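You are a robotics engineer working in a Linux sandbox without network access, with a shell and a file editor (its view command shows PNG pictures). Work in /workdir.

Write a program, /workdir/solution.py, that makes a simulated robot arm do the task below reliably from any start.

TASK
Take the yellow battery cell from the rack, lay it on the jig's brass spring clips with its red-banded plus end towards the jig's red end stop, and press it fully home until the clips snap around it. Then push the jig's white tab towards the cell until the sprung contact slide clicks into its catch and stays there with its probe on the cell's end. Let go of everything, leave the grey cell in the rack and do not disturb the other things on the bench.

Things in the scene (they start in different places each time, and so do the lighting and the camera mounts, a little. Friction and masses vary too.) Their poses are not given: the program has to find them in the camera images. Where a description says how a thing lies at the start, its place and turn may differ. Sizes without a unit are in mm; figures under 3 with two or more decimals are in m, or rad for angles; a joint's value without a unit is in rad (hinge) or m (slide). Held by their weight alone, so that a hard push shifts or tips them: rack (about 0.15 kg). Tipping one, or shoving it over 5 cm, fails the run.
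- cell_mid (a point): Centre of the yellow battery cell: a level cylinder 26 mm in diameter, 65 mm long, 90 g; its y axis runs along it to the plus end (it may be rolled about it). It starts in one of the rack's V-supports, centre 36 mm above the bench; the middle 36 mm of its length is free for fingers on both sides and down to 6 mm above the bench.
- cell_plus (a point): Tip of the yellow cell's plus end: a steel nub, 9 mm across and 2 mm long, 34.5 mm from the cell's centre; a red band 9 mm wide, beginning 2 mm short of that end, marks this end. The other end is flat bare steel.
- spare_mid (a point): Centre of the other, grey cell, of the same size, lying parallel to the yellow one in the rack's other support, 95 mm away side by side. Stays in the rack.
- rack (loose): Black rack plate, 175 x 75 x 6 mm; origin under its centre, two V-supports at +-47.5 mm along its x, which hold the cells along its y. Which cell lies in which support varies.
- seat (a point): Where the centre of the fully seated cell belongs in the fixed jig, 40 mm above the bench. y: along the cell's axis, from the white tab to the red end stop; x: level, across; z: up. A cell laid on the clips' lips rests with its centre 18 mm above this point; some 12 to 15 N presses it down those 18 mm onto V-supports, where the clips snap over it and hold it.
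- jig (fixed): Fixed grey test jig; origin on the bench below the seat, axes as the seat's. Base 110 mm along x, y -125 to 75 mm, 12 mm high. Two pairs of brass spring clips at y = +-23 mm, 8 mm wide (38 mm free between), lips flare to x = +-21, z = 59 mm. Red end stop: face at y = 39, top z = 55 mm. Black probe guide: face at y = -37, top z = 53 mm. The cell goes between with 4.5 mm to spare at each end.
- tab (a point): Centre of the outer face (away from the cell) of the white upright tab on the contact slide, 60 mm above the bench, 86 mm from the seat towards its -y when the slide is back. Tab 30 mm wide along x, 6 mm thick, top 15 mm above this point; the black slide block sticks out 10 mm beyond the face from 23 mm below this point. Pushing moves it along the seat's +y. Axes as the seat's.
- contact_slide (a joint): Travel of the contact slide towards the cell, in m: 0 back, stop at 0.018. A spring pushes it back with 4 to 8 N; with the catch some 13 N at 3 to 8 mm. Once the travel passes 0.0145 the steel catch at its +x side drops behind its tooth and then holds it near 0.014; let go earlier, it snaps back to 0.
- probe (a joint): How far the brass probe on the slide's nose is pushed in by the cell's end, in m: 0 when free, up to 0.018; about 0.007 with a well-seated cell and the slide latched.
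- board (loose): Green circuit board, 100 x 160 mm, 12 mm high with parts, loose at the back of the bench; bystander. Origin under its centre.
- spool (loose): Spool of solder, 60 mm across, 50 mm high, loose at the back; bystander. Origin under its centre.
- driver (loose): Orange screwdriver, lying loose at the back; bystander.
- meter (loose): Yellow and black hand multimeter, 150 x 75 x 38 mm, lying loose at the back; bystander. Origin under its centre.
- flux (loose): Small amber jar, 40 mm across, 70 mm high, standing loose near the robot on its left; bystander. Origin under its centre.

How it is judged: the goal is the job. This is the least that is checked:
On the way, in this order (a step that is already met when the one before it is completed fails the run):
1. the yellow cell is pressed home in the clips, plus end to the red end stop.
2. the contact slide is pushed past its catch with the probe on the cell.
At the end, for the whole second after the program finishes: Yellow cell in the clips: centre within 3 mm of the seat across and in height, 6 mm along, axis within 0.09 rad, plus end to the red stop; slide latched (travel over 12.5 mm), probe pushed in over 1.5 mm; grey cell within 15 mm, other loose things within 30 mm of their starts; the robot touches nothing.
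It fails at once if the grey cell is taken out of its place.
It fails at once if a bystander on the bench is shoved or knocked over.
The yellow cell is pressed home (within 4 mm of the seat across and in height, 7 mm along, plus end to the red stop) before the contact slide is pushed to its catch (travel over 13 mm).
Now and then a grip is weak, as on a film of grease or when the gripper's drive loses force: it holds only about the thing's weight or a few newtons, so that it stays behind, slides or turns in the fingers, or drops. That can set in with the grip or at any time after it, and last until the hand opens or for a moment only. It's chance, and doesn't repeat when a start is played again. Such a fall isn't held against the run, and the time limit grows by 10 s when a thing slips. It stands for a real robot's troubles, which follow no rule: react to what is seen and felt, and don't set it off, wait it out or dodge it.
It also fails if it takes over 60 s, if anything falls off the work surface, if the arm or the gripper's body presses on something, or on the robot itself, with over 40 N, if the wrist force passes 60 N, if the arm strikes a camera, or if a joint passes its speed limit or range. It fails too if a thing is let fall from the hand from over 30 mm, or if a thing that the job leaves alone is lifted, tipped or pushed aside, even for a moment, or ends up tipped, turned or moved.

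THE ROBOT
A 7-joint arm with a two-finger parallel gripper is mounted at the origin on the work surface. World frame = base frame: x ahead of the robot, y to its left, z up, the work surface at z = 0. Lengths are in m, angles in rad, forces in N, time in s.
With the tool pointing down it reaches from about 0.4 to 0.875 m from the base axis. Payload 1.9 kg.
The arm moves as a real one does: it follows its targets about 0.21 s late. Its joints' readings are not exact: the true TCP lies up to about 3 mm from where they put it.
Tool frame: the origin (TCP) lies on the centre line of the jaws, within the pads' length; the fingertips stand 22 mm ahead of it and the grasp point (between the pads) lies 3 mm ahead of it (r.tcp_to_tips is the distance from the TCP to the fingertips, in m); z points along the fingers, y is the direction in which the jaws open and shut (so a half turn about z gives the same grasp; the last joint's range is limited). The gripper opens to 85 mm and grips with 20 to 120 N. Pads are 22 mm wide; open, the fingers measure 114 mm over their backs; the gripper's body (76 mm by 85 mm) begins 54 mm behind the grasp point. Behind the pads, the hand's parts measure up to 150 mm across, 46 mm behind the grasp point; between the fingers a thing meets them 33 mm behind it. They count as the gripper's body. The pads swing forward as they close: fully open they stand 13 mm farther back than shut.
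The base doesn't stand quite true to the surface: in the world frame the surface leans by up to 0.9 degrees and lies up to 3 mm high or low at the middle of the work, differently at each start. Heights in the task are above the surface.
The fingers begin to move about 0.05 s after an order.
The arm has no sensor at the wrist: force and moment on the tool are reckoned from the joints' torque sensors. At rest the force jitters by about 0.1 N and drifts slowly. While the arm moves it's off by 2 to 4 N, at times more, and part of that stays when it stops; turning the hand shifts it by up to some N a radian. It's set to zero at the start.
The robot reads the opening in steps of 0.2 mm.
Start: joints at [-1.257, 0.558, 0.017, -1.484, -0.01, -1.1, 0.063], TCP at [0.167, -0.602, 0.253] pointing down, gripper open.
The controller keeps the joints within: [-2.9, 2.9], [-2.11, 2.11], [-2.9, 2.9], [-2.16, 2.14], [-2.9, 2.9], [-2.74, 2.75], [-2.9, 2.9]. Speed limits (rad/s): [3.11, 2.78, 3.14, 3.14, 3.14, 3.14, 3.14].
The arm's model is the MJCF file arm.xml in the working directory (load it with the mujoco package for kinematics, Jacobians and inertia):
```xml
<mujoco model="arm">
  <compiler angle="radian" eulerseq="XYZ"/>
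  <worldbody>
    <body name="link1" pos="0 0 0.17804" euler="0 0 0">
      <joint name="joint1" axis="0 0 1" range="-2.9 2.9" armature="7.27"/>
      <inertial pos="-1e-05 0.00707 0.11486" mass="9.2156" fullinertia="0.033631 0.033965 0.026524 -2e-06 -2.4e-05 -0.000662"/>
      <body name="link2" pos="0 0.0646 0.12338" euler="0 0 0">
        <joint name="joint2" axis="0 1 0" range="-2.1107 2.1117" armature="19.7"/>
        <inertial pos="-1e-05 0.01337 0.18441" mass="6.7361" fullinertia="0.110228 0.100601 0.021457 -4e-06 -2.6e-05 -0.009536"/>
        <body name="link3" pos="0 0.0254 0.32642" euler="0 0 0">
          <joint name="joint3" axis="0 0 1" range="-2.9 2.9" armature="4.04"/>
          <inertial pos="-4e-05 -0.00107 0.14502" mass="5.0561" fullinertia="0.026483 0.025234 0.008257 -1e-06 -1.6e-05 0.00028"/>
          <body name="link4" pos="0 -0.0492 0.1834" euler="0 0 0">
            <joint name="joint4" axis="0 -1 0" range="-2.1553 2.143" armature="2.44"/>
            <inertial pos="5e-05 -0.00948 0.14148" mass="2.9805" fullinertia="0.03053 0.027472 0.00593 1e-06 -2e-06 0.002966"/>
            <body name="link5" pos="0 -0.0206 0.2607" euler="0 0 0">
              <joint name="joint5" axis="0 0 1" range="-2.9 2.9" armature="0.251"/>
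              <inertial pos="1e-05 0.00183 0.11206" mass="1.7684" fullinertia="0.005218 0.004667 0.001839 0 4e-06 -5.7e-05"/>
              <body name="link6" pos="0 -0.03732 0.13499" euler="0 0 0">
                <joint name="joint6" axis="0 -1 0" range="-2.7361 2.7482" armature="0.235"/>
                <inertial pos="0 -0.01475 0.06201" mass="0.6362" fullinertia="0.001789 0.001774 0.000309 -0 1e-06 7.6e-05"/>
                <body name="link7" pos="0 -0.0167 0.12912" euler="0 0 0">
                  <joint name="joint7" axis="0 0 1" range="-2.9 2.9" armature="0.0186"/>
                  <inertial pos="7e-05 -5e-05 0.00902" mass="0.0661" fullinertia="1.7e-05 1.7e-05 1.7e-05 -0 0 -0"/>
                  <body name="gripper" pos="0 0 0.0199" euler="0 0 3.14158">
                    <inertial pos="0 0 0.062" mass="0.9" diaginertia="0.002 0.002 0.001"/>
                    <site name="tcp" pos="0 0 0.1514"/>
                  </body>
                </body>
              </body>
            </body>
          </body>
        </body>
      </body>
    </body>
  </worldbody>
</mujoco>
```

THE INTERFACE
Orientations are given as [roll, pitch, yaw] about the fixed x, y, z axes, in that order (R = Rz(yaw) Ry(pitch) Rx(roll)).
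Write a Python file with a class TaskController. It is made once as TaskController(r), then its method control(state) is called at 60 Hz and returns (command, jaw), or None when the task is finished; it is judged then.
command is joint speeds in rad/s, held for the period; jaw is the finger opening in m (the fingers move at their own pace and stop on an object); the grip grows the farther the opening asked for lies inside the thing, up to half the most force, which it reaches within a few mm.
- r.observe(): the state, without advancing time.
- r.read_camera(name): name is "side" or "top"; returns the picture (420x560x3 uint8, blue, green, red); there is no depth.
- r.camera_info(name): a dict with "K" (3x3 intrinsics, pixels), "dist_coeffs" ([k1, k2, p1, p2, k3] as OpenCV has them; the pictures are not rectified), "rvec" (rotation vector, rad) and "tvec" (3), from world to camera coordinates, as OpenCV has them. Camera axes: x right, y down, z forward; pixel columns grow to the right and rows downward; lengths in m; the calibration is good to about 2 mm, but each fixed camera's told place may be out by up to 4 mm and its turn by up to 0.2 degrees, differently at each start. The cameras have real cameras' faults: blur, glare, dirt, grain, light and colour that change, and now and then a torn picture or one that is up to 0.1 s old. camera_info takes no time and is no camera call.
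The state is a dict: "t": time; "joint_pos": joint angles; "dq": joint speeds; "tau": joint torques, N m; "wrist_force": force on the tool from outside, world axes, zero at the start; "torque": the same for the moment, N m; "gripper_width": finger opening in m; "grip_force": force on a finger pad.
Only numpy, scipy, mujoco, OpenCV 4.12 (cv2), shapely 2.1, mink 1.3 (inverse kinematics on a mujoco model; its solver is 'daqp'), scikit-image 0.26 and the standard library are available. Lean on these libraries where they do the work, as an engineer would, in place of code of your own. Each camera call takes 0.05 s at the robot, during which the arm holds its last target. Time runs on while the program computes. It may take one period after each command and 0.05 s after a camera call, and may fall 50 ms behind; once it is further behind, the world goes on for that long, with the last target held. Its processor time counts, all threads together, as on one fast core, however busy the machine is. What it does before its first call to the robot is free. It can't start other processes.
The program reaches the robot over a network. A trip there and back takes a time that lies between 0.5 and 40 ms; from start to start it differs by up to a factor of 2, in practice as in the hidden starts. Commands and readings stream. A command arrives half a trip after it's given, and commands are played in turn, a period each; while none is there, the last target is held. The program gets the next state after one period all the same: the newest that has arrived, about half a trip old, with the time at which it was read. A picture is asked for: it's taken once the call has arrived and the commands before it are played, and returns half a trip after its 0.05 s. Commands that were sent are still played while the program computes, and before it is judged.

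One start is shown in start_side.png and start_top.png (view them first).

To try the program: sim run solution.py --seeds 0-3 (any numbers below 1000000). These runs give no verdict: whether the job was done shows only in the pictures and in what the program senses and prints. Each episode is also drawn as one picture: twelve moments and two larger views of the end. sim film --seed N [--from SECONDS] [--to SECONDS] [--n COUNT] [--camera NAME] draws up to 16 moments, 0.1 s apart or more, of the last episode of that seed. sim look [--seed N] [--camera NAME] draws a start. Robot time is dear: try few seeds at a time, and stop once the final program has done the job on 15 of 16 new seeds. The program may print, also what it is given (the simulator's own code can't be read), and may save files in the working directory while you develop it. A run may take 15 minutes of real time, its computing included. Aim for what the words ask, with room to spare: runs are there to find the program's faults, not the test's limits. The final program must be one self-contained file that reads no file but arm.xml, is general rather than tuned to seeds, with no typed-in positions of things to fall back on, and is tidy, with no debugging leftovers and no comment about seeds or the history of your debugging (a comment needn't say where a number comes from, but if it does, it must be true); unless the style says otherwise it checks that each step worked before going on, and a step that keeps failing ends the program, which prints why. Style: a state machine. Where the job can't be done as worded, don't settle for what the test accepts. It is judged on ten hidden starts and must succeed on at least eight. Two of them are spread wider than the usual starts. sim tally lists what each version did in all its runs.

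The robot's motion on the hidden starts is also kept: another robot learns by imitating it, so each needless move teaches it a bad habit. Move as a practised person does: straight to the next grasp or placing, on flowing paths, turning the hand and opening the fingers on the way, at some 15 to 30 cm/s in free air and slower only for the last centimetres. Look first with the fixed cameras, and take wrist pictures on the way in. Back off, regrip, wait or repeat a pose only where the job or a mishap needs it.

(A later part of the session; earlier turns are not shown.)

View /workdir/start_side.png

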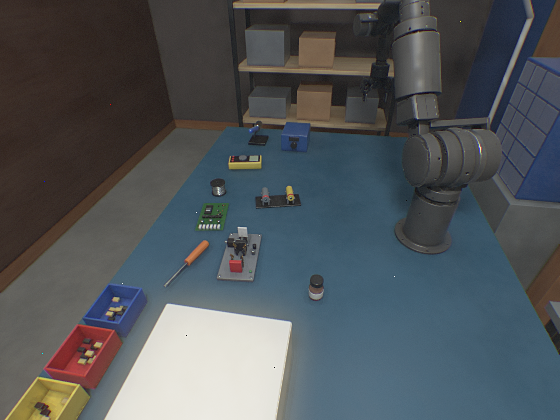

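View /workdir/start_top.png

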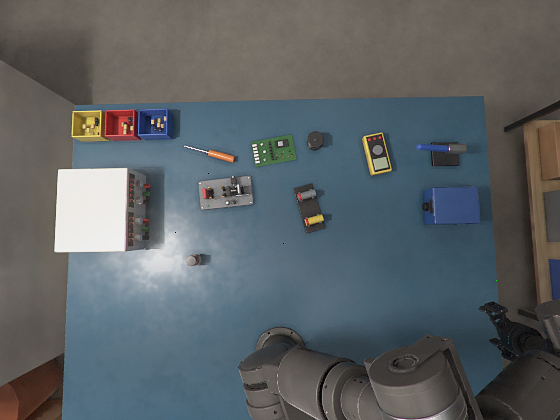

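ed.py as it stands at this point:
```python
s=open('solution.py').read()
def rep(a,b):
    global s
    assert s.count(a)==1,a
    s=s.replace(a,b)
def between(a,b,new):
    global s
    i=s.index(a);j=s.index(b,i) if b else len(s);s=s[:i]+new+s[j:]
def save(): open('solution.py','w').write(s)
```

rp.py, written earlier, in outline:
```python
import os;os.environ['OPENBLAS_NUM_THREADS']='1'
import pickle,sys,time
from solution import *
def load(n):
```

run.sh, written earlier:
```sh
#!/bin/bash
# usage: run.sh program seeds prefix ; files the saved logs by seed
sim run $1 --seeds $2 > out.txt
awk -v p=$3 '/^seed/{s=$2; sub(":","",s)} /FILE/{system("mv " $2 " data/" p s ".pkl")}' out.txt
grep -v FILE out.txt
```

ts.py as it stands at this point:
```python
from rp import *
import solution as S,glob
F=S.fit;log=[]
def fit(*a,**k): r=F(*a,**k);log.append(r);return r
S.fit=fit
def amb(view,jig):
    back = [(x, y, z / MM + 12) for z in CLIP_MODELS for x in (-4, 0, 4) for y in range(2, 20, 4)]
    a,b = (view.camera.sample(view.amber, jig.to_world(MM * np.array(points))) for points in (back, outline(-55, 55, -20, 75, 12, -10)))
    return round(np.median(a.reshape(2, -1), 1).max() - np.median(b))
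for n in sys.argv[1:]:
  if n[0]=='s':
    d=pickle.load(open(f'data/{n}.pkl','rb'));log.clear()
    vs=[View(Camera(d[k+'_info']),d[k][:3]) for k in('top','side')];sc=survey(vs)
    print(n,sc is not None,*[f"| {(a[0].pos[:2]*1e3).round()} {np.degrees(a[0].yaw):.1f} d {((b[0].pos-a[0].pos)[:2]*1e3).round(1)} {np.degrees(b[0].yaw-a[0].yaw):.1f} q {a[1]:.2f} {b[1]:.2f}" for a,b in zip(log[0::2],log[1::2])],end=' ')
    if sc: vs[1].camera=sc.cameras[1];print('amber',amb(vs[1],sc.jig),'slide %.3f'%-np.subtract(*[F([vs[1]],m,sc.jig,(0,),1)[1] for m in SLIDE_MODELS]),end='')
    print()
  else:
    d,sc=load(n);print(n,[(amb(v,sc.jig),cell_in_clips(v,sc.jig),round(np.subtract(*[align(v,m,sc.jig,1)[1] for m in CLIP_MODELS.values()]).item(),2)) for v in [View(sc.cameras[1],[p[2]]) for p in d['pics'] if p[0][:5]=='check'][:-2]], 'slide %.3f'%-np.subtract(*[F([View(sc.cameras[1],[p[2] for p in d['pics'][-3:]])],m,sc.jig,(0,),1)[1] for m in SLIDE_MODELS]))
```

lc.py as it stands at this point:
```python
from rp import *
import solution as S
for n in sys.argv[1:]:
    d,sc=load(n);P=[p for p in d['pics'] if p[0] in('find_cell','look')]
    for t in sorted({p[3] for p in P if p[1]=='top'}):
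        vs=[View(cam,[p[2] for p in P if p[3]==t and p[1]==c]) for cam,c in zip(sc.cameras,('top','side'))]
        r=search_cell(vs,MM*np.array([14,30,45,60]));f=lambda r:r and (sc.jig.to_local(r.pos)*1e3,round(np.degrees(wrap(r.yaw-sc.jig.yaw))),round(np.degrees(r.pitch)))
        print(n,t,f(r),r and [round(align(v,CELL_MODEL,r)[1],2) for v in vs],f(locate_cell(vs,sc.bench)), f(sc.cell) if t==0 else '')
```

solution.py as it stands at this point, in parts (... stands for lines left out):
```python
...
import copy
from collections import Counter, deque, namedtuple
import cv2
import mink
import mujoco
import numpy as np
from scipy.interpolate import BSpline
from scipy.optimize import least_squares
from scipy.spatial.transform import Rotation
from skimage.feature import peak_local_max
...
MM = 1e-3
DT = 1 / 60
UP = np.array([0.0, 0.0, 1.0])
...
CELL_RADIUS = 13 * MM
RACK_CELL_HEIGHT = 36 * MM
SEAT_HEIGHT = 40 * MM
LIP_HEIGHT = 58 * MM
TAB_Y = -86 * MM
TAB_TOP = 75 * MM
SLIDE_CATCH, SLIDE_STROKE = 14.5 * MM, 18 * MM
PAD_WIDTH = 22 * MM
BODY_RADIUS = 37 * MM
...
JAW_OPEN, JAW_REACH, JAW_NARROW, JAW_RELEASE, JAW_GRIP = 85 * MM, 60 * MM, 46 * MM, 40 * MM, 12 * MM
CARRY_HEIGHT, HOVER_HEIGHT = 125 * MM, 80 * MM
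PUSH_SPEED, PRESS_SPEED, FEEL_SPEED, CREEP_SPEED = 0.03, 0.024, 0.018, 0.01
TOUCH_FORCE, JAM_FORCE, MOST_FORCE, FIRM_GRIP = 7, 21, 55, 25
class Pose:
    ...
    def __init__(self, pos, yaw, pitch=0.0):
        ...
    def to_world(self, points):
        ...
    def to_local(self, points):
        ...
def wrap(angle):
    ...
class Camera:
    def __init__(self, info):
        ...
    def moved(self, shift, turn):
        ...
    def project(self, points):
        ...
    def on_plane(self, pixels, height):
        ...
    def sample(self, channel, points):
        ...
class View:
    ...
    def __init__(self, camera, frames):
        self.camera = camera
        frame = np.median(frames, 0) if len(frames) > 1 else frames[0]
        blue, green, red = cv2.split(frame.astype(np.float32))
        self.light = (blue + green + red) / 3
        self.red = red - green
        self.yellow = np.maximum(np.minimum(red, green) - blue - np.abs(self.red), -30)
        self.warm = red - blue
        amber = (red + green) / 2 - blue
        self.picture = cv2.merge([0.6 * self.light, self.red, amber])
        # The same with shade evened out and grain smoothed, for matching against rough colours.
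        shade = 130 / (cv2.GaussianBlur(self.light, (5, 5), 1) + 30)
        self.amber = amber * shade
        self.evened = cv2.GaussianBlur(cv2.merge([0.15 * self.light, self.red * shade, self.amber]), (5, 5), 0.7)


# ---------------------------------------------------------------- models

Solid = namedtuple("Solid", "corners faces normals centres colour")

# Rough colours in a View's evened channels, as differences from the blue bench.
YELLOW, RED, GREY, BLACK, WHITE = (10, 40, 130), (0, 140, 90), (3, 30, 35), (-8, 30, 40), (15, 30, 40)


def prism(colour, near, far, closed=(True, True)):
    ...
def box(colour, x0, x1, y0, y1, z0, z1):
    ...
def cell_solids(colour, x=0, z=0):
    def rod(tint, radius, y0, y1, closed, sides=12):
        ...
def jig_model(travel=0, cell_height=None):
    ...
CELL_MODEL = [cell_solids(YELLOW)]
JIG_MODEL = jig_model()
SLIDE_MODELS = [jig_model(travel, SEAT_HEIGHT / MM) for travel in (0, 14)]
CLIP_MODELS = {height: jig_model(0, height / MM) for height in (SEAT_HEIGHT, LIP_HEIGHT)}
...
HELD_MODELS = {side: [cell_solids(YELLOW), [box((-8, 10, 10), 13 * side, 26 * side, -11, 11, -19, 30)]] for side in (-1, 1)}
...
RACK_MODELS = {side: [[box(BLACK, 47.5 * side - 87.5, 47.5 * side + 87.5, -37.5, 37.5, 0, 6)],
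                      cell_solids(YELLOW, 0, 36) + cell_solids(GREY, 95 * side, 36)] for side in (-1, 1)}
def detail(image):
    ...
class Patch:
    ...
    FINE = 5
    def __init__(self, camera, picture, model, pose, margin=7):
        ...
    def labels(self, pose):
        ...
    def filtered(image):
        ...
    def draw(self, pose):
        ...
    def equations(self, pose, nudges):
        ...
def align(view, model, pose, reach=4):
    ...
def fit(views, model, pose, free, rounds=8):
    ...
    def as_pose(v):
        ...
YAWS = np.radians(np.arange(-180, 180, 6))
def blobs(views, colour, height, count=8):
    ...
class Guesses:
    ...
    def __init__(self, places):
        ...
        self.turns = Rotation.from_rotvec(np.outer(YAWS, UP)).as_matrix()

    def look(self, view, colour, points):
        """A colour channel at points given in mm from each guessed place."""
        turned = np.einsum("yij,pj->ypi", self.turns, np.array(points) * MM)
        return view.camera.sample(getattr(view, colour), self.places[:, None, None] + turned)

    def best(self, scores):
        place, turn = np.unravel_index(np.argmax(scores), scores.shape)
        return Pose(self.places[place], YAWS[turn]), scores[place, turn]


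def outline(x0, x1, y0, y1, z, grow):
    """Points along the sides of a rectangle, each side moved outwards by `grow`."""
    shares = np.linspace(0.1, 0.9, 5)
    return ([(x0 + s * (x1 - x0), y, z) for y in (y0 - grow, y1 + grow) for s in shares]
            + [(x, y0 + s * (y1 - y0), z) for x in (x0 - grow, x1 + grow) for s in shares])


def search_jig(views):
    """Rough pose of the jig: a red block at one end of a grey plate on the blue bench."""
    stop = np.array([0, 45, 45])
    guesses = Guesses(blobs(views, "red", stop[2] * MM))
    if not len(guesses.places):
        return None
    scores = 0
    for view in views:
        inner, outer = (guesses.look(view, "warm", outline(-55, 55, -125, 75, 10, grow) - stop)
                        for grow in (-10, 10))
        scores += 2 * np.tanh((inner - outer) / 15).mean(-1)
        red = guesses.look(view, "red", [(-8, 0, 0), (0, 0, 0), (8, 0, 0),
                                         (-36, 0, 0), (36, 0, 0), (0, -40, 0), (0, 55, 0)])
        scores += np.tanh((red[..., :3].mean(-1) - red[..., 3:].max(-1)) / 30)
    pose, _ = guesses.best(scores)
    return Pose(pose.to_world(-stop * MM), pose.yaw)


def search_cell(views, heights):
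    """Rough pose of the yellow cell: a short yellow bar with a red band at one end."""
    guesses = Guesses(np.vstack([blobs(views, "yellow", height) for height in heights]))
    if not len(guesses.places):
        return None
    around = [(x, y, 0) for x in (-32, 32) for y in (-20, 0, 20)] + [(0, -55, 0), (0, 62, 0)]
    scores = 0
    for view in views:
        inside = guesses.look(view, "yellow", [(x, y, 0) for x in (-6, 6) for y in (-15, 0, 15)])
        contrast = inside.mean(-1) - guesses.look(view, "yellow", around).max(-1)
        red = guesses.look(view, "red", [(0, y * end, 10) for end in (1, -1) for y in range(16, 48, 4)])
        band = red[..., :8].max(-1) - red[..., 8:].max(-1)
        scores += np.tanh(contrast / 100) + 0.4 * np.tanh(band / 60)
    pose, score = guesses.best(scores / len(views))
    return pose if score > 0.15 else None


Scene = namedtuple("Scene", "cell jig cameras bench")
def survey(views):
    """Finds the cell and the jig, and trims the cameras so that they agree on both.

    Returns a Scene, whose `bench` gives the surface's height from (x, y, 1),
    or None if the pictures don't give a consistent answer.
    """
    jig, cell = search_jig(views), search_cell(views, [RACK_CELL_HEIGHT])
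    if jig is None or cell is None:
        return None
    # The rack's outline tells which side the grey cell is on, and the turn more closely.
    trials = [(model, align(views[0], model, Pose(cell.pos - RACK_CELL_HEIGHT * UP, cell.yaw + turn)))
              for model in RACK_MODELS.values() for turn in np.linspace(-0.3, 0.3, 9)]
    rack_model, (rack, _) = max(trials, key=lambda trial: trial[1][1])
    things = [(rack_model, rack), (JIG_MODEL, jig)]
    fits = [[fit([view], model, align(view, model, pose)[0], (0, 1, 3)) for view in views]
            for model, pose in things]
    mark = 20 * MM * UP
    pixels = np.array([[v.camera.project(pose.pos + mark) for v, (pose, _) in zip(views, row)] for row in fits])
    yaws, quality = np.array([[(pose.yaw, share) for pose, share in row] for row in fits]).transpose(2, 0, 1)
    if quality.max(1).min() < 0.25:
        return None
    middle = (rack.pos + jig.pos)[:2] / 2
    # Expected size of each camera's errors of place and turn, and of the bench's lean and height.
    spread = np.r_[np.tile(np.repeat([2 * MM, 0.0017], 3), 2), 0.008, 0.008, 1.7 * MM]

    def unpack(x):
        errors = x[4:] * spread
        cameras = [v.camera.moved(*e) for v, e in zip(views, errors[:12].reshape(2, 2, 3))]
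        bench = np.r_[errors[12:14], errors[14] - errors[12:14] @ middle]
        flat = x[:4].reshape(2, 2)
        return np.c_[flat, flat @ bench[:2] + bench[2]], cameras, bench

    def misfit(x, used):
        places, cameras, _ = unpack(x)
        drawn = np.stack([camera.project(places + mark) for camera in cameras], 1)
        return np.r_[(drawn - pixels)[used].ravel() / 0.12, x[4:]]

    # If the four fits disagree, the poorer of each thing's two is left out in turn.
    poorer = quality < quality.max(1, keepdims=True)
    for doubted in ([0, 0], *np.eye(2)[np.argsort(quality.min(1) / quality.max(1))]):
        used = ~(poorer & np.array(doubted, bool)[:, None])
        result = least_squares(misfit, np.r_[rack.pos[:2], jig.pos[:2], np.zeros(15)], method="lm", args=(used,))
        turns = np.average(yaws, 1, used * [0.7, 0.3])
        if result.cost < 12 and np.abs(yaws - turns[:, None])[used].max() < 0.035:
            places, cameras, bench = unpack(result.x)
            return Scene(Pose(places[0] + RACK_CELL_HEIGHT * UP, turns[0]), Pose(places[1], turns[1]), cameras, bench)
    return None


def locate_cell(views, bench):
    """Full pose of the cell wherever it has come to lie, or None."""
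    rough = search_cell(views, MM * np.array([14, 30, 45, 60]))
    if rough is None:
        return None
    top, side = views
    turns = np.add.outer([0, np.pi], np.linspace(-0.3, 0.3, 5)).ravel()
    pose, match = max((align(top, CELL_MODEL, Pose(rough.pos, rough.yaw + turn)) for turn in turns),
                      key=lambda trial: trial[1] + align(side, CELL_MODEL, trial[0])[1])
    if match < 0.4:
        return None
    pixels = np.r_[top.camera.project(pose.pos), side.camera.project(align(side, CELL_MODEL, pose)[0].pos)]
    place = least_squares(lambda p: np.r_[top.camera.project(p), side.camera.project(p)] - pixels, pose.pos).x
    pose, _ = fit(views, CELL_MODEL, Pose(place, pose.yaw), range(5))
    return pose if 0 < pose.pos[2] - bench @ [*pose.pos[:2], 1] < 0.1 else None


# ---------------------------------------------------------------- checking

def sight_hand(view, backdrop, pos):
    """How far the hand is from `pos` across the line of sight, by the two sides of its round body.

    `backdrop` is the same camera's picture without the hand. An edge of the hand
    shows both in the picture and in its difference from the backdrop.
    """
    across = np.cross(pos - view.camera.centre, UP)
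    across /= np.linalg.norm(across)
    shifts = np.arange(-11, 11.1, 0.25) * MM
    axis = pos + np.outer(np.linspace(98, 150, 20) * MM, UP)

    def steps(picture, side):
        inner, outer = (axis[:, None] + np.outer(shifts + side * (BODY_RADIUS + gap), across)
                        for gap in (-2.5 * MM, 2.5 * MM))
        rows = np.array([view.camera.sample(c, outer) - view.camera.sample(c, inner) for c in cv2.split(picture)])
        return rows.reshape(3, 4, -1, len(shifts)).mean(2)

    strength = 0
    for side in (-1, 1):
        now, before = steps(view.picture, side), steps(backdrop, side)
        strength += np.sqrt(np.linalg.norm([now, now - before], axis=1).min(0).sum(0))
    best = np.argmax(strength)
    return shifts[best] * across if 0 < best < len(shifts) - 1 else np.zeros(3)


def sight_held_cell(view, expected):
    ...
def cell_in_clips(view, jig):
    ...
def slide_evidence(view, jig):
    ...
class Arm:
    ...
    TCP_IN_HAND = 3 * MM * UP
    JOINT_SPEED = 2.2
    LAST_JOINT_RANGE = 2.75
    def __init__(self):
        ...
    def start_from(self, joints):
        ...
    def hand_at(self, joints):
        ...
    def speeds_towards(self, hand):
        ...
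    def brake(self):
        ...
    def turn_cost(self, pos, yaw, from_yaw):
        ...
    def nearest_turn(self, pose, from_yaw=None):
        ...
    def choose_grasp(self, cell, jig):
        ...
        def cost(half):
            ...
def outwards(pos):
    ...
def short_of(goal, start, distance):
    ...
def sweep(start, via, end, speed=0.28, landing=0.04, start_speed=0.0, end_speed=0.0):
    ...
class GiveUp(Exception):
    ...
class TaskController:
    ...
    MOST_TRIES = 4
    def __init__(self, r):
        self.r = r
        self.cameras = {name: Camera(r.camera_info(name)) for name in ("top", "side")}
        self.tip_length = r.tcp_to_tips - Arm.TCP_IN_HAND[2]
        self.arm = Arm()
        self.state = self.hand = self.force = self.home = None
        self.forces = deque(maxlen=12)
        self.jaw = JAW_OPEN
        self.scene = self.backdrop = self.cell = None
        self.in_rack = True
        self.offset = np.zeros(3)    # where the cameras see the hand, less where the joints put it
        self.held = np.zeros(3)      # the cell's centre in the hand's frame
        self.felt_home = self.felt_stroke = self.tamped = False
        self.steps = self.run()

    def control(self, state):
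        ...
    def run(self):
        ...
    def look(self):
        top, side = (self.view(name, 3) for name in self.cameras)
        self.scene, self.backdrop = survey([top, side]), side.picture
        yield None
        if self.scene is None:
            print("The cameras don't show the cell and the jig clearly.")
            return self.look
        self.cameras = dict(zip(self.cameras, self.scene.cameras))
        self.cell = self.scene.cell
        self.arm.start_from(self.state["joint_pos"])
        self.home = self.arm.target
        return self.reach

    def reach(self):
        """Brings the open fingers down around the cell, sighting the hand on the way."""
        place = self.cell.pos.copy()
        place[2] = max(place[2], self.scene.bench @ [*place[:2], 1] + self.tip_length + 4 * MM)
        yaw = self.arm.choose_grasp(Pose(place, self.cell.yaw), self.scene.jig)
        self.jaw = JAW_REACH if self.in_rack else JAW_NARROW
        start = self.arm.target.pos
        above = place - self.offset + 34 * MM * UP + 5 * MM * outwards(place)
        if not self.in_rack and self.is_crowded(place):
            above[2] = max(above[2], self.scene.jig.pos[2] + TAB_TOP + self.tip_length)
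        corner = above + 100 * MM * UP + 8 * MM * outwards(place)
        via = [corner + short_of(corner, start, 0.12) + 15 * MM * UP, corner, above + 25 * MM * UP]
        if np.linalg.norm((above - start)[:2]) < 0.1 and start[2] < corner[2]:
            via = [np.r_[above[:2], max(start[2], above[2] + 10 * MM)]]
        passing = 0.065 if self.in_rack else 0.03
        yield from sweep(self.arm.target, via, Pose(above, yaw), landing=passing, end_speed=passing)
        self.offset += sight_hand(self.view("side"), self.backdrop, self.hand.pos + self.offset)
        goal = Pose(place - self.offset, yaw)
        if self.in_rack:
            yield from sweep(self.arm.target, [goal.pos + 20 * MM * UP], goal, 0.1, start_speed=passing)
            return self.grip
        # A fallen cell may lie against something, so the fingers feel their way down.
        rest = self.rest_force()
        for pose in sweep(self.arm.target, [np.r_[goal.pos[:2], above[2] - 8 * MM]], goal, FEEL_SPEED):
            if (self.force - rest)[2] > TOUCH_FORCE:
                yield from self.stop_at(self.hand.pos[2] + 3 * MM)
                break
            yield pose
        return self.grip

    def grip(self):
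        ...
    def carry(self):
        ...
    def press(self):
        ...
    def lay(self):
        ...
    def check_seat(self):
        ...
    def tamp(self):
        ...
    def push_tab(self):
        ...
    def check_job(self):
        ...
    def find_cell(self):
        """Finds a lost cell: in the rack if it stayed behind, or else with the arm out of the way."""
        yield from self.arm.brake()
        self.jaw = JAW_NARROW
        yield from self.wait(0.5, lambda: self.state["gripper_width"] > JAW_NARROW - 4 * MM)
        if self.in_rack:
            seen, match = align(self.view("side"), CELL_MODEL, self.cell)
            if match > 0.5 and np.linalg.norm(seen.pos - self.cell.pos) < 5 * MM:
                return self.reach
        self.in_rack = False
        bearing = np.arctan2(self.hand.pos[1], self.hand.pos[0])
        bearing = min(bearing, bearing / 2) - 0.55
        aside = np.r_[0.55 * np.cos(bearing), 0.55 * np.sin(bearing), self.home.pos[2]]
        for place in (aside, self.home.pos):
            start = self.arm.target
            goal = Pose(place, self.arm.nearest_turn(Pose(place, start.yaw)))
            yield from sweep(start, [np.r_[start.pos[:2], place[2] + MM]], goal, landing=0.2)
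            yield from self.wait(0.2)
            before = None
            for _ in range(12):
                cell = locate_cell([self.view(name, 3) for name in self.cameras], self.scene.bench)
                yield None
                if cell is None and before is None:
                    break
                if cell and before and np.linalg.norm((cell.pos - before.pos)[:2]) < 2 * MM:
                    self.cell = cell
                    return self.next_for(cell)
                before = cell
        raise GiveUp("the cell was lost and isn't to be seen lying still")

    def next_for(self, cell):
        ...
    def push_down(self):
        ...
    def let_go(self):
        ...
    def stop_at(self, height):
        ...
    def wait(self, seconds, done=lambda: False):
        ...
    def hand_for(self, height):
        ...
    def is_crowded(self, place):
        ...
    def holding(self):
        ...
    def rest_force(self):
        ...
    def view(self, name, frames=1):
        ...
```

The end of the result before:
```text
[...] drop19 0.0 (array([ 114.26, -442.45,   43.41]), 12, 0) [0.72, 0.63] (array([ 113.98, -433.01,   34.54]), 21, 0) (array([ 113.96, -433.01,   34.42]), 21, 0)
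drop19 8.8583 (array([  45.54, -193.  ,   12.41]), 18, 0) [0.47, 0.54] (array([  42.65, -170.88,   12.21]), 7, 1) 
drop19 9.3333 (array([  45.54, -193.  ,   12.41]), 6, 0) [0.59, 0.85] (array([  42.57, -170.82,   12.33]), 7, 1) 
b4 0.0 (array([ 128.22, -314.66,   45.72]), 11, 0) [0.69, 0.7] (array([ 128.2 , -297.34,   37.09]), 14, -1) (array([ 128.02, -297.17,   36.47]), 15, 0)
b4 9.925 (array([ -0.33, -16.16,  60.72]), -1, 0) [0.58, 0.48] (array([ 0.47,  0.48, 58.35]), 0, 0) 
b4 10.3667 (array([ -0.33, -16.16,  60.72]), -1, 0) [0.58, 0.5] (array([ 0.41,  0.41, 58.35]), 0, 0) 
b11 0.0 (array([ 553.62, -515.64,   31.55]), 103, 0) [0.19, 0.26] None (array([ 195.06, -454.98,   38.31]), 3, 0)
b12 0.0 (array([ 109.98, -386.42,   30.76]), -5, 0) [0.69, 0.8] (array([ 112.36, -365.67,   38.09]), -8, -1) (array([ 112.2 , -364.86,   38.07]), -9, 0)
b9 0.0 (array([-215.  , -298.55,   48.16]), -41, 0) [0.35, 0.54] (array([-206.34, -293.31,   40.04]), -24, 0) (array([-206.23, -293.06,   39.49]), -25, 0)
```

```bash
cd /workdir; python - <<'E'
from ed import *
between("    def best(self, scores)","def outline",'''    def best(self, scores, count):
        """The best-scoring poses, at most one for each thing that was seen."""
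        poses = []
        for place in np.argsort(-scores.max(1)):
            if all(np.linalg.norm(self.places[place] - pose.pos) > 0.05 for pose in poses):
                poses.append(Pose(self.places[place], YAWS[scores[place].argmax()]))
        return poses[:count]


def best_match(views, model, poses):
    """The pose that matches best over all views, slid into place in the first, and its mean match."""
    def trial(pose):
        pose, match = align(views[0], model, pose)
        return pose, np.mean([match] + [align(view, model, pose)[1] for view in views[1:]])

    return max(map(trial, poses), key=lambda result: result[1])


''')
rep('''    pose, _ = guesses.best(scores)
    return Pose(pose.to_world(-stop * MM), pose.yaw)''','''    return best_match(views, JIG_MODEL, [Pose(p.to_world(-stop * MM), p.yaw) for p in guesses.best(scores, 2)])[0]''')
between("    pose, score = guesses.best(scores / len","Scene = ",'''    # The yellowest spot lies off the cell's centre, away from the band.
    poses = [Pose(p.to_world([0, 8 * MM, 0]), p.yaw) for p in guesses.best(scores, 4)]
    rough, _ = best_match(views, CELL_MODEL, poses)
    turns = np.add.outer([0, np.pi], np.linspace(-0.36, 0.36, 5)).ravel()
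    pose, match = best_match(views, CELL_MODEL, [Pose(rough.pos, rough.yaw + turn) for turn in turns])
    return pose if match > 0.3 else None


''')
between("    rough = search_cell(views, MM","    pixels = np.r_[top",'''    pose = search_cell(views, MM * np.array([14, 30, 45, 60]))
    if pose is None:
        return None
    top, side = views
''')
rep("np.linspace(-0.3, 0.3, 9)]","np.linspace(-0.24, 0.24, 7)]")
save()
E
cat > mg.py <<'E'
from rp import *
import solution as S
B=S.best_match
def bm(v,m,P):
    if len(P)<6: print([round(float(B(v,m,[p])[1]),2) for p in P],end=' ')
    else: print('dir',round(B(v,m,P[:5])[1],2),round(B(v,m,P[5:])[1],2),end=' ')
    return B(v,m,P)
S.best_match=bm
for n in sys.argv[1:]:
    d=pickle.load(open(f'data/{n}.pkl','rb'));print(n,end=' ')
    print(survey([View(Camera(d[k+'_info']),d[k][:3]) for k in('top','side')]) is not None)
E
python lc.py drop18 drop19 b4 b11 b12 b9; sed -i 's/range(5)/range(3)/' grab.py; ./run.sh grab.py 30-53 s | tail -1; python mg.py s{0..15} s{30..53}; python ts.py s{30..53}
```

```text
drop18 0.0 (array([ 126.58, -413.87,   45.47]), 37, 0) [0.77, 0.81] (array([ 128.88, -414.83,   35.87]), 37, -1) (array([ 128.66, -413.83,   35.98]), 38, 0)
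drop18 8.225 (array([  42.81, -190.06,   14.47]), 12, 0) [0.9, 0.89] (array([  44.14, -190.69,   13.05]), 14, 1) 
drop18 8.6167 (array([  42.81, -190.06,   14.47]), 12, 0) [0.9, 0.88] (array([  44.12, -190.61,   13.12]), 14, 1) 
drop18 21.6 (array([203.81,  65.6 ,  30.47]), 171, 0) [0.67, 0.58] (array([203.68,  66.23,  21.99]), 174, 2) 
drop18 24.5417 (array([ 0.19, 17.54, 45.47]), -1, 0) [0.33, 0.36] (array([-2.2 ,  9.82, 57.51]), 2, -5) 
drop19 0.0 (array([ 111.56, -431.19,   43.36]), 22, 0) [0.88, 0.83] (array([ 113.92, -432.91,   34.67]), 21, 0) (array([ 113.96, -432.9 ,   34.26]), 21, 0)
drop19 8.8583 (array([  42.58, -168.97,   12.36]), 8, 0) [0.92, 0.79] (array([  42.51, -170.72,   12.51]), 7, 1) 
drop19 9.3333 (array([  43.82, -169.37,   12.36]), 6, 0) [0.91, 0.8] (array([  42.58, -170.77,   12.42]), 7, 1) 
b4 0.0 (array([ 126.91, -295.05,   45.78]), 11, 0) [0.8, 0.7] (array([ 128.25, -297.37,   36.94]), 14, -1) (array([ 128.02, -297.17,   36.6 ]), 15, 0)
b4 9.925 (array([ 0.15, 15.32, 60.78]), -1, 0) [0.57, 0.45] (array([-4.88,  9.28, 67.82]), 0, 1) 
b4 10.3667 (array([ 0.15, 15.32, 60.78]), -1, 0) [0.57, 0.46] (array([-4.88,  9.34, 68.  ]), 0, 0) 
b11 0.0 (array([ 193.34, -454.46,   46.55]), -2, 0) [0.47, 0.71] (array([ 194.55, -454.23,   39.85]), 3, 0) (array([ 194.93, -455.17,   38.31]), 3, 0)
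b12 0.0 (array([ 111.95, -366.64,   30.71]), -5, 0) [0.85, 0.76] (array([ 112.38, -365.61,   38.13]), -8, 0) (array([ 112.31, -365.15,   37.94]), -9, 0)
b9 0.0 (array([-206.02, -293.51,   48.1 ]), -21, 0) [0.68, 0.83] (array([-206.38, -293.35,   39.97]), -25, 0) (array([-206.25, -293.05,   39.33]), -25, 0)
24 run
s0 [0.64, 0.15] [0.7, 0.23, 0.15, 0.27] dir 0.89 0.72 True
s1 [0.72, 0.14] [0.5, 0.34, 0.23, 0.39] dir 0.78 0.62 True
s2 [0.59, 0.16] [0.85, 0.2, 0.25, 0.31] dir 0.85 0.73 True
s3 [0.72, 0.14] [0.79, 0.39, 0.21, 0.31] dir 0.81 0.72 True
s4 [0.65, 0.19] [0.62, 0.25, 0.38, 0.24] dir 0.74 0.63 True
s5 [0.66, 0.14] [0.61, 0.19, 0.34, 0.18] dir 0.85 0.72 True
s6 [0.62, 0.13] [0.48, 0.25, 0.26, 0.37] dir 0.8 0.65 True
s7 [0.57, 0.15] [0.86, 0.22, 0.26, 0.33] dir 0.86 0.71 True
s8 [0.64, 0.13] [0.51, 0.2, 0.26, 0.35] dir 0.8 0.68 True
s9 [0.56, 0.11] [0.43, 0.27, 0.16, 0.26] dir 0.77 0.67 True
s10 [0.63, 0.14] [0.56, 0.26, 0.2, 0.2] dir 0.81 0.69 True
s11 [0.57, 0.13] [0.62, 0.3, 0.29, 0.3] dir 0.62 0.55 True
s12 [0.54, 0.13] [0.5, 0.42, 0.19, 0.18] dir 0.76 0.64 True
s13 [0.63, 0.16] [0.44, 0.17, 0.47, 0.16] dir 0.47 0.3 True
s14 [0.51, 0.17] [0.66, 0.32, 0.34, 0.26] dir 0.85 0.7 True
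s15 [0.57, 0.2] [0.84, 0.35, 0.22, 0.21] dir 0.84 0.68 True
s30 [0.58, 0.17] [0.67, 0.4, 0.2, 0.35] dir 0.84 0.68 True
s31 [0.47, 0.1] [0.69, 0.39, 0.28, 0.22] dir 0.7 0.59 True
s32 [0.7, 0.19] [0.76, 0.18, 0.24, 0.22] dir 0.83 0.71 True
s33 [0.53, 0.13] [0.87, 0.17, 0.24, 0.25] dir 0.87 0.73 True
s34 [0.69, 0.15] [0.87, 0.18, 0.28, 0.16] dir 0.87 0.72 True
s35 [0.68, 0.22] [0.79, 0.21, 0.16, 0.41] dir 0.79 0.67 True
s36 [0.63, 0.13] [0.82, 0.32, 0.32, 0.18] dir 0.82 0.66 True
s37 [0.75, 0.14] [0.56, 0.36, 0.32, 0.17] dir 0.85 0.7 True
s38 [0.59, 0.28] [0.8, 0.3, 0.31, 0.26] dir 0.8 0.66 True
s39 [0.46, 0.14] [0.65, 0.22, 0.23, 0.4] dir 0.83 0.71 True
s40 [0.7, 0.13] [0.75, 0.3, 0.3, 0.2] dir 0.89 0.72 True
s41 [0.61, 0.19] [0.76, 0.28, 0.37, 0.36] dir 0.85 0.71 True
s42 [0.63, 0.15] [0.72, 0.38, 0.16, 0.22] dir 0.72 0.62 True
s43 [0.74, 0.12] [0.47, 0.33, 0.29, 0.22] dir 0.82 0.71 True
s44 [0.71, 0.18] [0.66, 0.2, 0.35, 0.42] dir 0.88 0.76 True
s45 [0.71, 0.17] [0.53, 0.28, 0.17, 0.22] dir 0.73 0.62 True
s46 [0.72, 0.15] [0.74, 0.42, 0.22, 0.32] dir 0.82 0.69 True
s47 [0.59, 0.2] [0.52, 0.17, 0.24, 0.44] dir 0.82 0.69 True
s48 [0.74, 0.21] [0.55, 0.33, 0.15, 0.16] dir 0.86 0.71 True
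s49 [0.67, 0.12] [0.7, 0.28, 0.24, 0.17] dir 0.7 0.59 True
s50 [0.67, 0.17] [0.79, 0.38, 0.25, 0.25] dir 0.79 0.65 True
s51 [0.75, 0.16] [0.62, 0.28, 0.21, 0.38] dir 0.88 0.77 True
s52 [0.63, 0.15] [0.69, 0.28, 0.16, 0.25] dir 0.83 0.66 True
s53 [0.46, 0.14] [0.64, 0.25, 0.35, 0.18] dir 0.87 0.69 True
s30 True | [ 539. -289.] -41.8 d [ 7.8 -6. ] -0.3 q 0.84 0.72 | [608.  81.] 4.0 d [8.5 0.1] 0.4 q 0.50 0.41 amber -4 slide -0.037
s31 True | [ 638. -198.] 1.0 d [-7.3 -6.4] -0.9 q 0.67 0.77 | [598. 135.] -1.1 d [-8.1 -5.1] -0.0 q 0.30 0.53 amber 1 slide -0.082
s32 True | [ 634. -114.] 30.9 d [ 3.  -7.3] -0.1 q 0.90 0.88 | [469. 138.] -7.0 d [ 2.7 -6.7] 0.1 q 0.52 0.59 amber 5 slide -0.101
s33 True | [ 510. -182.] 15.8 d [-3.3  5.5] 0.8 q 0.89 0.85 | [600. 243.] -9.9 d [-4.4  6.5] -0.2 q 0.52 0.49 amber 0 slide -0.094
s34 True | [ 442. -211.] 13.2 d [-3.8  6.5] 0.1 q 0.90 0.78 | [445. 177.] 6.0 d [-2.1  6.3] -0.2 q 0.51 0.38 amber -4 slide -0.029
s35 True | [ 455. -342.] -11.1 d [-3.7  9.4] -0.3 q 0.85 0.85 | [453. 248.] 18.0 d [-2.   0.6] -0.1 q 0.56 0.47 amber -2 slide -0.067
s36 True | [480. -84.] 40.1 d [ 1.1 -4.1] 0.3 q 0.87 0.83 | [591. 115.] -3.9 d [ 1.3 -0.7] 0.4 q 0.50 0.48 amber 0 slide -0.061
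s37 True | [ 440. -192.] -4.8 d [ 0.9 -2.5] 0.1 q 0.87 0.87 | [561.  76.] 8.3 d [-0.3  3.5] 0.2 q 0.58 0.62 amber 0 slide -0.100
s38 True | [ 435. -255.] 16.1 d [-3.6 -0.1] -0.2 q 0.88 0.85 | [600. 128.] 5.4 d [-3.3  2.3] 0.1 q 0.51 0.34 amber -1 slide -0.053
s39 True | [ 480. -155.] 7.2 d [1.5 1.2] 0.1 q 0.87 0.80 | [516. 236.] -7.5 d [ 3.4 -3.6] -0.7 q 0.50 0.26 amber -6 slide -0.034
s40 True | [ 531. -237.] -26.9 d [ 6.3 -4.9] 0.1 q 0.89 0.88 | [495. 242.] -17.6 d [6.5 3.6] 0.2 q 0.46 0.48 amber 0 slide -0.082
s41 True | [ 418. -197.] -5.3 d [  4.2 -18.7] -0.1 q 0.89 0.86 | [621. 302.] 13.3 d [ 3.5 -6. ] 0.0 q 0.56 0.40 amber 5 slide -0.068
s42 True | [ 456. -218.] -12.7 d [ 2.  -0.8] -0.0 q 0.83 0.43 | [552.  94.] 7.8 d [ 2.2 -2.8] 0.1 q 0.58 0.25 amber 19 slide -0.033
s43 True | [ 499. -287.] -17.3 d [-0.1 -9.8] -0.5 q 0.84 0.87 | [492.  88.] 13.8 d [ 1.2 -5.3] -0.3 q 0.56 0.62 amber -2 slide -0.094
s44 True | [ 474. -261.] 4.1 d [-0.7 -7.4] 0.1 q 0.87 0.85 | [446. 204.] 19.0 d [-1.6  3.6] -0.2 q 0.46 0.55 amber 1 slide -0.103
s45 True | [ 610. -193.] -16.8 d [-2.9  4.9] 0.1 q 0.80 0.70 | [535. 100.] 12.5 d [-3.1  3.3] 0.2 q 0.50 0.57 amber -12 slide -0.074
s46 True | [ 623. -201.] -5.5 d [2.4 0.4] -0.2 q 0.86 0.78 | [513.  31.] 5.0 d [1.1 3.8] 0.2 q 0.52 0.49 amber 1 slide -0.065
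s47 True | [ 610. -157.] 34.2 d [-9.4  5.5] 0.2 q 0.87 0.84 | [587. 147.] -15.7 d [-9.8  3.8] 0.2 q 0.47 0.41 amber 0 slide -0.093
s48 True | [682. -47.] 29.1 d [-2.2  7. ] 0.5 q 0.89 0.80 | [498.  82.] 7.6 d [-2.8  6.1] 0.3 q 0.53 0.52 amber 4 slide -0.092
s49 True | [ 652. -224.] 40.1 d [-2.2  4.9] 0.1 q 0.86 0.67 | [521. 211.] 4.8 d [-1.  -2.8] 0.3 q 0.51 0.55 amber -6 slide -0.094
s50 True | [ 515. -288.] -20.3 d [ 1.9 14.5] 0.2 q 0.88 0.65 | [579. 155.] 18.9 d [ 3.  11.6] 0.2 q 0.54 0.34 amber -6 slide -0.033
s51 True | [ 403. -174.] 4.5 d [-2.8 -3.7] 0.1 q 0.89 0.79 | [514.  55.] -11.3 d [-5.4 -0.9] 0.6 q 0.61 0.53 amber 11 slide -0.093
s52 True | [ 542. -121.] -21.9 d [1.7 0.7] 0.4 q 0.86 0.64 | [460.  91.] -19.6 d [1.4 2.2] -0.2 q 0.57 0.34 amber 9 slide -0.036
s53 True | [ 456. -163.] 16.7 d [ 1.9 -7.9] 0.3 q 0.90 0.65 | [472. 188.] 17.5 d [ 2.3 -2.6] -0.6 q 0.56 0.30 amber 3 slide -0.019
```

```bash
cd /workdir; python - <<'E'
from ed import *
rep('''        frame = np.median(frames, 0) if len(frames) > 1 else frames[0]
        blue, green, red = cv2.split(frame.astype(np.float32))
''','''        self.frame = np.float32(np.median(frames, 0) if len(frames) > 1 else frames[0])
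        blue, green, red = cv2.split(self.frame)
''')
rep('''self.amber]), (5, 5), 0.7)
''','''self.amber]), (5, 5), 0.7)

    def changes_since(self, earlier, cell):
        """A view in which all that stayed put is grey. `cell` is where the cell lay in the earlier view."""
        corners = np.vstack([solid.corners for solid in CELL_MODEL[0]])
        hull = cv2.convexHull(np.round(self.camera.project(cell.to_world(corners))).astype(np.int32))
        mask = cv2.dilate(cv2.fillConvexPoly(np.zeros(self.light.shape, np.uint8), hull, 1), np.ones((5, 5)))
        backdrop = cv2.inpaint(np.uint8(earlier.frame), mask, 2, cv2.INPAINT_TELEA).astype(np.float32)
        gain = (cv2.blur(self.frame, (61, 61)) + 1) / (cv2.blur(backdrop, (61, 61)) + 1)
        return View(self.camera, [np.maximum(self.frame - gain * backdrop + 110, 0)])
''')
between("    def best(self, scores","def best_match",'''    def best(self, scores, count):
        """The best poses and their scores, at most one for each thing that was seen."""
        found = []
        for place in np.argsort(-scores.max(1)):
            if all(np.linalg.norm(self.places[place] - pose.pos) > 0.05 for pose, _ in found):
                found.append((Pose(self.places[place], YAWS[scores[place].argmax()]), scores[place].max()))
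        return found[:count]


''')
rep('''    return best_match(views, JIG_MODEL, [Pose(p.to_world(-stop * MM), p.yaw) for p in guesses.best(scores, 2)])[0]''','''    poses = [Pose(pose.to_world(-stop * MM), pose.yaw) for pose, _ in guesses.best(scores, 2)]
    pose, match = best_match(views, JIG_MODEL, poses)
    return pose if match > 0.25 else None''')
between("    # The yellowest spot","Scene = ",'''    trials = []
    for rough, score in guesses.best(scores / len(views), 3):
        # The yellowest spot lies off the cell's centre, away from the band.
        centre = rough.to_world([0, 8 * MM, 0])
        pose, match = best_match(views, CELL_MODEL, [Pose(centre, rough.yaw + t) for t in np.linspace(-0.5, 0.5, 5)])
        trials.append((pose, match + 0.5 * score))
    pose, _ = max(trials, key=lambda trial: trial[1])
    turns = np.add.outer([0, np.pi], [-0.12, 0, 0.12]).ravel()
    pose, match = best_match(views, CELL_MODEL, [Pose(pose.pos, pose.yaw + turn) for turn in turns])
    return pose if match > 0.4 else None


''')
rep("np.linspace(-0.24, 0.24, 7)]","np.linspace(-0.18, 0.18, 5)]")
rep('''        top, side = (self.view(name, 3) for name in self.cameras)
        self.scene, self.backdrop = survey([top, side]), side.picture
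''','''        self.first_views = {name: self.view(name, 3) for name in self.cameras}
        self.scene = survey(list(self.first_views.values()))
''')
rep("self.scene = self.backdrop = self.cell","self.scene = self.first_views = self.cell")
rep("self.backdrop, self.hand",'self.first_views["side"], self.hand')
rep("steps(backdrop, side)","steps(backdrop.picture, side)")
rep("`backdrop` is the same camera's picture","`backdrop` is the same camera's view")
rep('''                cell = locate_cell([self.view(name, 3) for name in self.cameras], self.scene.bench)
''','''                cell = locate_cell([self.view(name, 3).changes_since(first, self.scene.cell)
                                    for name, first in self.first_views.items()], self.scene.bench)
''')
save()
E
python - <<'E'
s=open('lc.py').read()
s=s.replace("        r=search_cell","        if t==0: F=vs\n        vs=[v.changes_since(f,sc.cell) for v,f in zip(vs,F)]\n        r=search_cell")
open('lc.py','w').write(s)
E
cat > mg.py <<'E'
from rp import *
import solution as S
B=S.best_match;G=S.Guesses.best
def bm(v,m,P):
    r=B(v,m,P)
    if len(P)==5: print(round(float(r[1]),2),end=' ')
    if len(P)==6: print('dir',round(B(v,m,P[:3])[1],2),round(B(v,m,P[3:])[1],2),round(np.degrees(r[0].yaw)),end=' ')
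    return r
def gb(s,a,c): r=G(s,a,c);print([round(float(x[1]),2) for x in r],end=' ');return r
S.best_match=bm;S.Guesses.best=gb
for n in sys.argv[1:]:
    d=pickle.load(open(f'data/{n}.pkl','rb'));print(n,end=' ')
    sc=survey([View(Camera(d[k+'_info']),d[k][:3]) for k in('top','side')]);print(sc and ((sc.cell.pos*1e3).round(),round(np.degrees(sc.cell.yaw))))
E
python lc.py drop18 drop19 b4 b11 b12 b9;python mg.py s{0..15} s{30..53}
```

```text
drop18 0.0 (array([ 129.13, -413.59,   45.38]), 36, 0) [0.78, 0.81] (array([ 129.12, -415.07,   35.63]), 37, 0) (array([ 128.75, -414.03,   35.79]), 38, 0)
drop18 8.225 (array([  43.49, -194.32,   30.38]), 17, 0) [0.82, 0.85] (array([  44.22, -190.71,   12.76]), 14, 1) 
drop18 8.6167 (array([  43.49, -194.32,   30.38]), 17, 0) [0.81, 0.85] (array([  44.22, -190.63,   12.74]), 14, 2) 
drop18 21.6 (array([ 2.02, -1.33, 45.38]), 0, 0) [0.51, 0.56] (array([-0.57, -0.52, 44.94]), -1, -8) 
drop18 24.5417 (array([-0.71, -2.1 , 45.38]), 1, 0) [0.52, 0.56] (array([-0.7, -0.6, 45.1]), -1, -9) 
drop19 0.0 (array([ 112.67, -434.67,   43.39]), 19, 0) [0.9, 0.78] (array([ 114.05, -433.14,   34.43]), 21, 0) (array([ 113.97, -432.91,   34.34]), 21, 0)
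drop19 8.8583 (array([  41.42, -169.39,   12.39]), 6, 0) [0.92, 0.87] (array([  42.52, -170.77,   12.63]), 7, 1) 
drop19 9.3333 (array([  43.82, -170.14,   12.39]), 6, 0) [0.93, 0.82] (array([  42.56, -170.78,   12.53]), 7, 1) 
b4 0.0 (array([ 125.58, -297.67,   45.57]), 17, 0) [0.85, 0.71] (array([ 128.14, -297.11,   37.2 ]), 14, -1) (array([ 128.05, -297.21,   36.14]), 15, 0)
b4 9.925 (array([ 1.12,  0.09, 60.57]), -1, 0) [0.83, 0.49] (array([ 0.67,  0.41, 58.04]), 0, 0) 
b4 10.3667 (array([-1.57, -1.14, 60.57]), 0, 0) [0.79, 0.51] (array([ 0.59,  0.44, 58.2 ]), 1, -1) 
b11 0.0 (array([ 194.42, -456.31,   15.61]), 4, 0) [0.46, 0.63] (array([ 194.11, -453.71,   40.27]), 3, 0) (array([ 194.96, -455.09,   38.44]), 3, 0)
b12 0.0 (array([ 112.45, -363.32,   45.75]), -8, 0) [0.84, 0.81] (array([ 112.48, -365.7 ,   37.91]), -8, 0) (array([ 112.34, -365.06,   38.02]), -9, 0)
b9 0.0 (array([-206.81, -292.79,   48.2 ]), -28, 0) [0.69, 0.82] (array([-206.22, -293.41,   39.62]), -24, 0) (array([-206.09, -293.01,   39.59]), -25, 0)
s0 [5.73, 3.03] [0.93, 0.46, 0.35] 0.85 0.46 0.41 dir 0.87 0.7 41 (array([525., -94.,  35.]), 38)
s1 [5.88, 3.7] [1.03, 0.46, 0.45] 0.82 0.37 0.27 dir 0.82 0.65 -14 (array([504., -96.,  36.]), -14)
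s2 [5.72, 3.33] [0.88, 0.37, 0.33] 0.85 0.25 0.26 dir 0.85 0.73 -18 (array([ 544., -186.,   34.]), -18)
s3 [5.8, 3.71] [0.78, 0.42, 0.33] 0.79 0.44 0.27 dir 0.86 0.74 -7 (array([ 586., -267.,   36.]), -6)
s4 [5.59, 3.32] [1.05, 0.43, 0.32] 0.71 0.29 0.39 dir 0.74 0.63 -5 (array([ 603., -218.,   36.]), -2)
s5 [5.79, 3.64] [1.06, 0.44, 0.36] 0.84 0.42 0.42 dir 0.83 0.72 -10 (array([ 386., -248.,   34.]), -13)
s6 [5.56, 3.49] [0.98, 0.41, 0.37] 0.82 0.29 0.42 dir 0.82 0.66 -8 (array([636., -85.,  36.]), -6)
s7 [5.89, 3.38] [1.05, 0.59, 0.49] 0.86 0.64 0.26 dir 0.86 0.71 -18 (array([ 499., -210.,   35.]), -16)
s8 [5.17, 3.46] [0.98, 0.47, 0.46] 0.85 0.4 0.37 dir 0.85 0.71 16 (array([ 605., -154.,   37.]), 16)
s9 [5.22, 3.53] [0.91, 0.53, 0.32] 0.79 0.55 0.2 dir 0.79 0.67 -16 (array([ 533., -272.,   36.]), -14)
s10 [5.79, 3.18] [1.06, 0.41, 0.37] 0.84 0.28 0.28 dir 0.84 0.71 -10 (array([ 503., -339.,   35.]), -10)
s11 [4.75, 3.4] [0.66, 0.47, 0.45] 0.62 0.39 0.33 dir 0.63 0.56 -19 (array([ 449., -228.,   37.]), -16)
s12 [5.68, 3.71] [0.99, 0.52, 0.43] 0.8 0.44 0.26 dir 0.8 0.66 -22 (array([ 486., -226.,   37.]), -22)
s13 [5.8, 3.55] [0.88, 0.35, 0.33] 0.79 0.43 0.47 dir 0.82 0.69 -21 (array([ 473., -247.,   36.]), -20)
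s14 [5.44, 3.28] [0.72, 0.48, 0.32] 0.82 0.45 0.42 dir 0.83 0.68 -5 (array([ 561., -137.,   37.]), -2)
s15 [5.54, 3.06] [0.98, 0.36, 0.34] 0.84 0.45 0.26 dir 0.84 0.68 -30 (array([ 508., -321.,   32.]), -29)
s30 [5.59, 3.25] [0.93, 0.54, 0.41] 0.84 0.46 0.26 dir 0.85 0.68 -44 (array([ 542., -288.,   38.]), -42)
s31 [5.58, 3.05] [0.96, 0.54, 0.46] 0.69 0.44 0.61 dir 0.74 0.62 1 (array([ 633., -200.,   37.]), 1)
s32 [5.75, 3.21] [0.85, 0.46, 0.37] 0.76 0.27 0.37 dir 0.86 0.74 31 (array([ 635., -116.,   37.]), 31)
s33 [5.59, 3.17] [1.04, 0.45, 0.4] 0.87 0.41 0.4 dir 0.87 0.73 18 (array([ 508., -181.,   36.]), 16)
s34 [5.66, 3.28] [1.06, 0.38, 0.37] 0.87 0.31 0.28 dir 0.87 0.72 12 (array([ 440., -209.,   36.]), 13)
s35 [5.78, 3.33] [1.07, 0.32, 0.31] 0.79 0.29 0.46 dir 0.79 0.67 -12 (array([ 454., -342.,   33.]), -11)
s36 [5.74, 3.5] [1.12, 0.5, 0.44] 0.82 0.43 0.35 dir 0.82 0.66 42 (array([480., -84.,  37.]), 40)
s37 [5.77, 3.55] [1.05, 0.69, 0.62] 0.84 0.49 0.41 dir 0.85 0.7 -4 (array([ 441., -191.,   38.]), -5)
s38 [5.41, 3.31] [1.01, 0.56, 0.41] 0.8 0.46 0.31 dir 0.81 0.67 19 (array([ 433., -254.,   37.]), 16)
s39 [5.12, 3.22] [0.9, 0.39, 0.38] 0.79 0.28 0.41 dir 0.82 0.71 11 (array([ 482., -156.,   34.]), 7)
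s40 [5.64, 3.63] [0.92, 0.54, 0.49] 0.83 0.45 0.44 dir 0.89 0.71 -29 (array([ 534., -235.,   39.]), -27)
s41 [5.47, 3.15] [0.76, 0.3, 0.27] 0.76 0.44 0.44 dir 0.87 0.73 -5 (array([ 419., -199.,   40.]), -5)
s42 [5.6, 3.77] [0.88, 0.53, 0.4] 0.72 0.42 0.39 dir 0.77 0.64 -11 (array([ 457., -219.,   35.]), -13)
s43 [5.85, 3.2] [1.1, 0.71, 0.69] 0.83 0.5 0.46 dir 0.83 0.72 -14 (array([ 499., -288.,   37.]), -18)
s44 [5.82, 3.31] [0.82, 0.59, 0.46] 0.84 0.26 0.37 dir 0.86 0.75 1 (array([ 473., -259.,   39.]), 4)
s45 [5.78, 3.43] [0.94, 0.59, 0.49] 0.71 0.46 0.56 dir 0.71 0.61 -20 (array([ 608., -192.,   35.]), -17)
s46 [5.84, 3.53] [0.95, 0.5, 0.46] 0.74 0.42 0.51 dir 0.84 0.72 -5 (array([ 623., -200.,   37.]), -5)
s47 [5.62, 3.26] [0.88, 0.37, 0.35] 0.85 0.45 0.41 dir 0.85 0.73 32 (array([ 605., -156.,   36.]), 34)
s48 [5.26, 3.29] [1.0, 0.31, 0.3] 0.88 0.33 0.27 dir 0.88 0.72 28 (array([682., -45.,  35.]), 29)
s49 [5.81, 3.52] [0.77, 0.38, 0.38] 0.7 0.39 0.29 dir 0.71 0.61 43 (array([ 652., -225.,   34.]), 40)
s50 [5.33, 2.9] [1.11, 0.33, 0.29] 0.79 0.47 0.25 dir 0.79 0.65 -24 (array([ 517., -285.,   35.]), -20)
s51 [5.82, 3.21] [0.73, 0.36, 0.32] 0.84 0.46 0.31 dir 0.85 0.74 1 (array([ 401., -175.,   37.]), 5)
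s52 [5.72, 3.59] [0.98, 0.44, 0.42] 0.77 0.4 0.46 dir 0.83 0.66 -23 (array([ 543., -121.,   36.]), -22)
s53 [4.88, 3.1] [0.92, 0.37, 0.37] 0.81 0.27 0.43 dir 0.86 0.68 13 (array([ 456., -163.,   38.]), 17)
```

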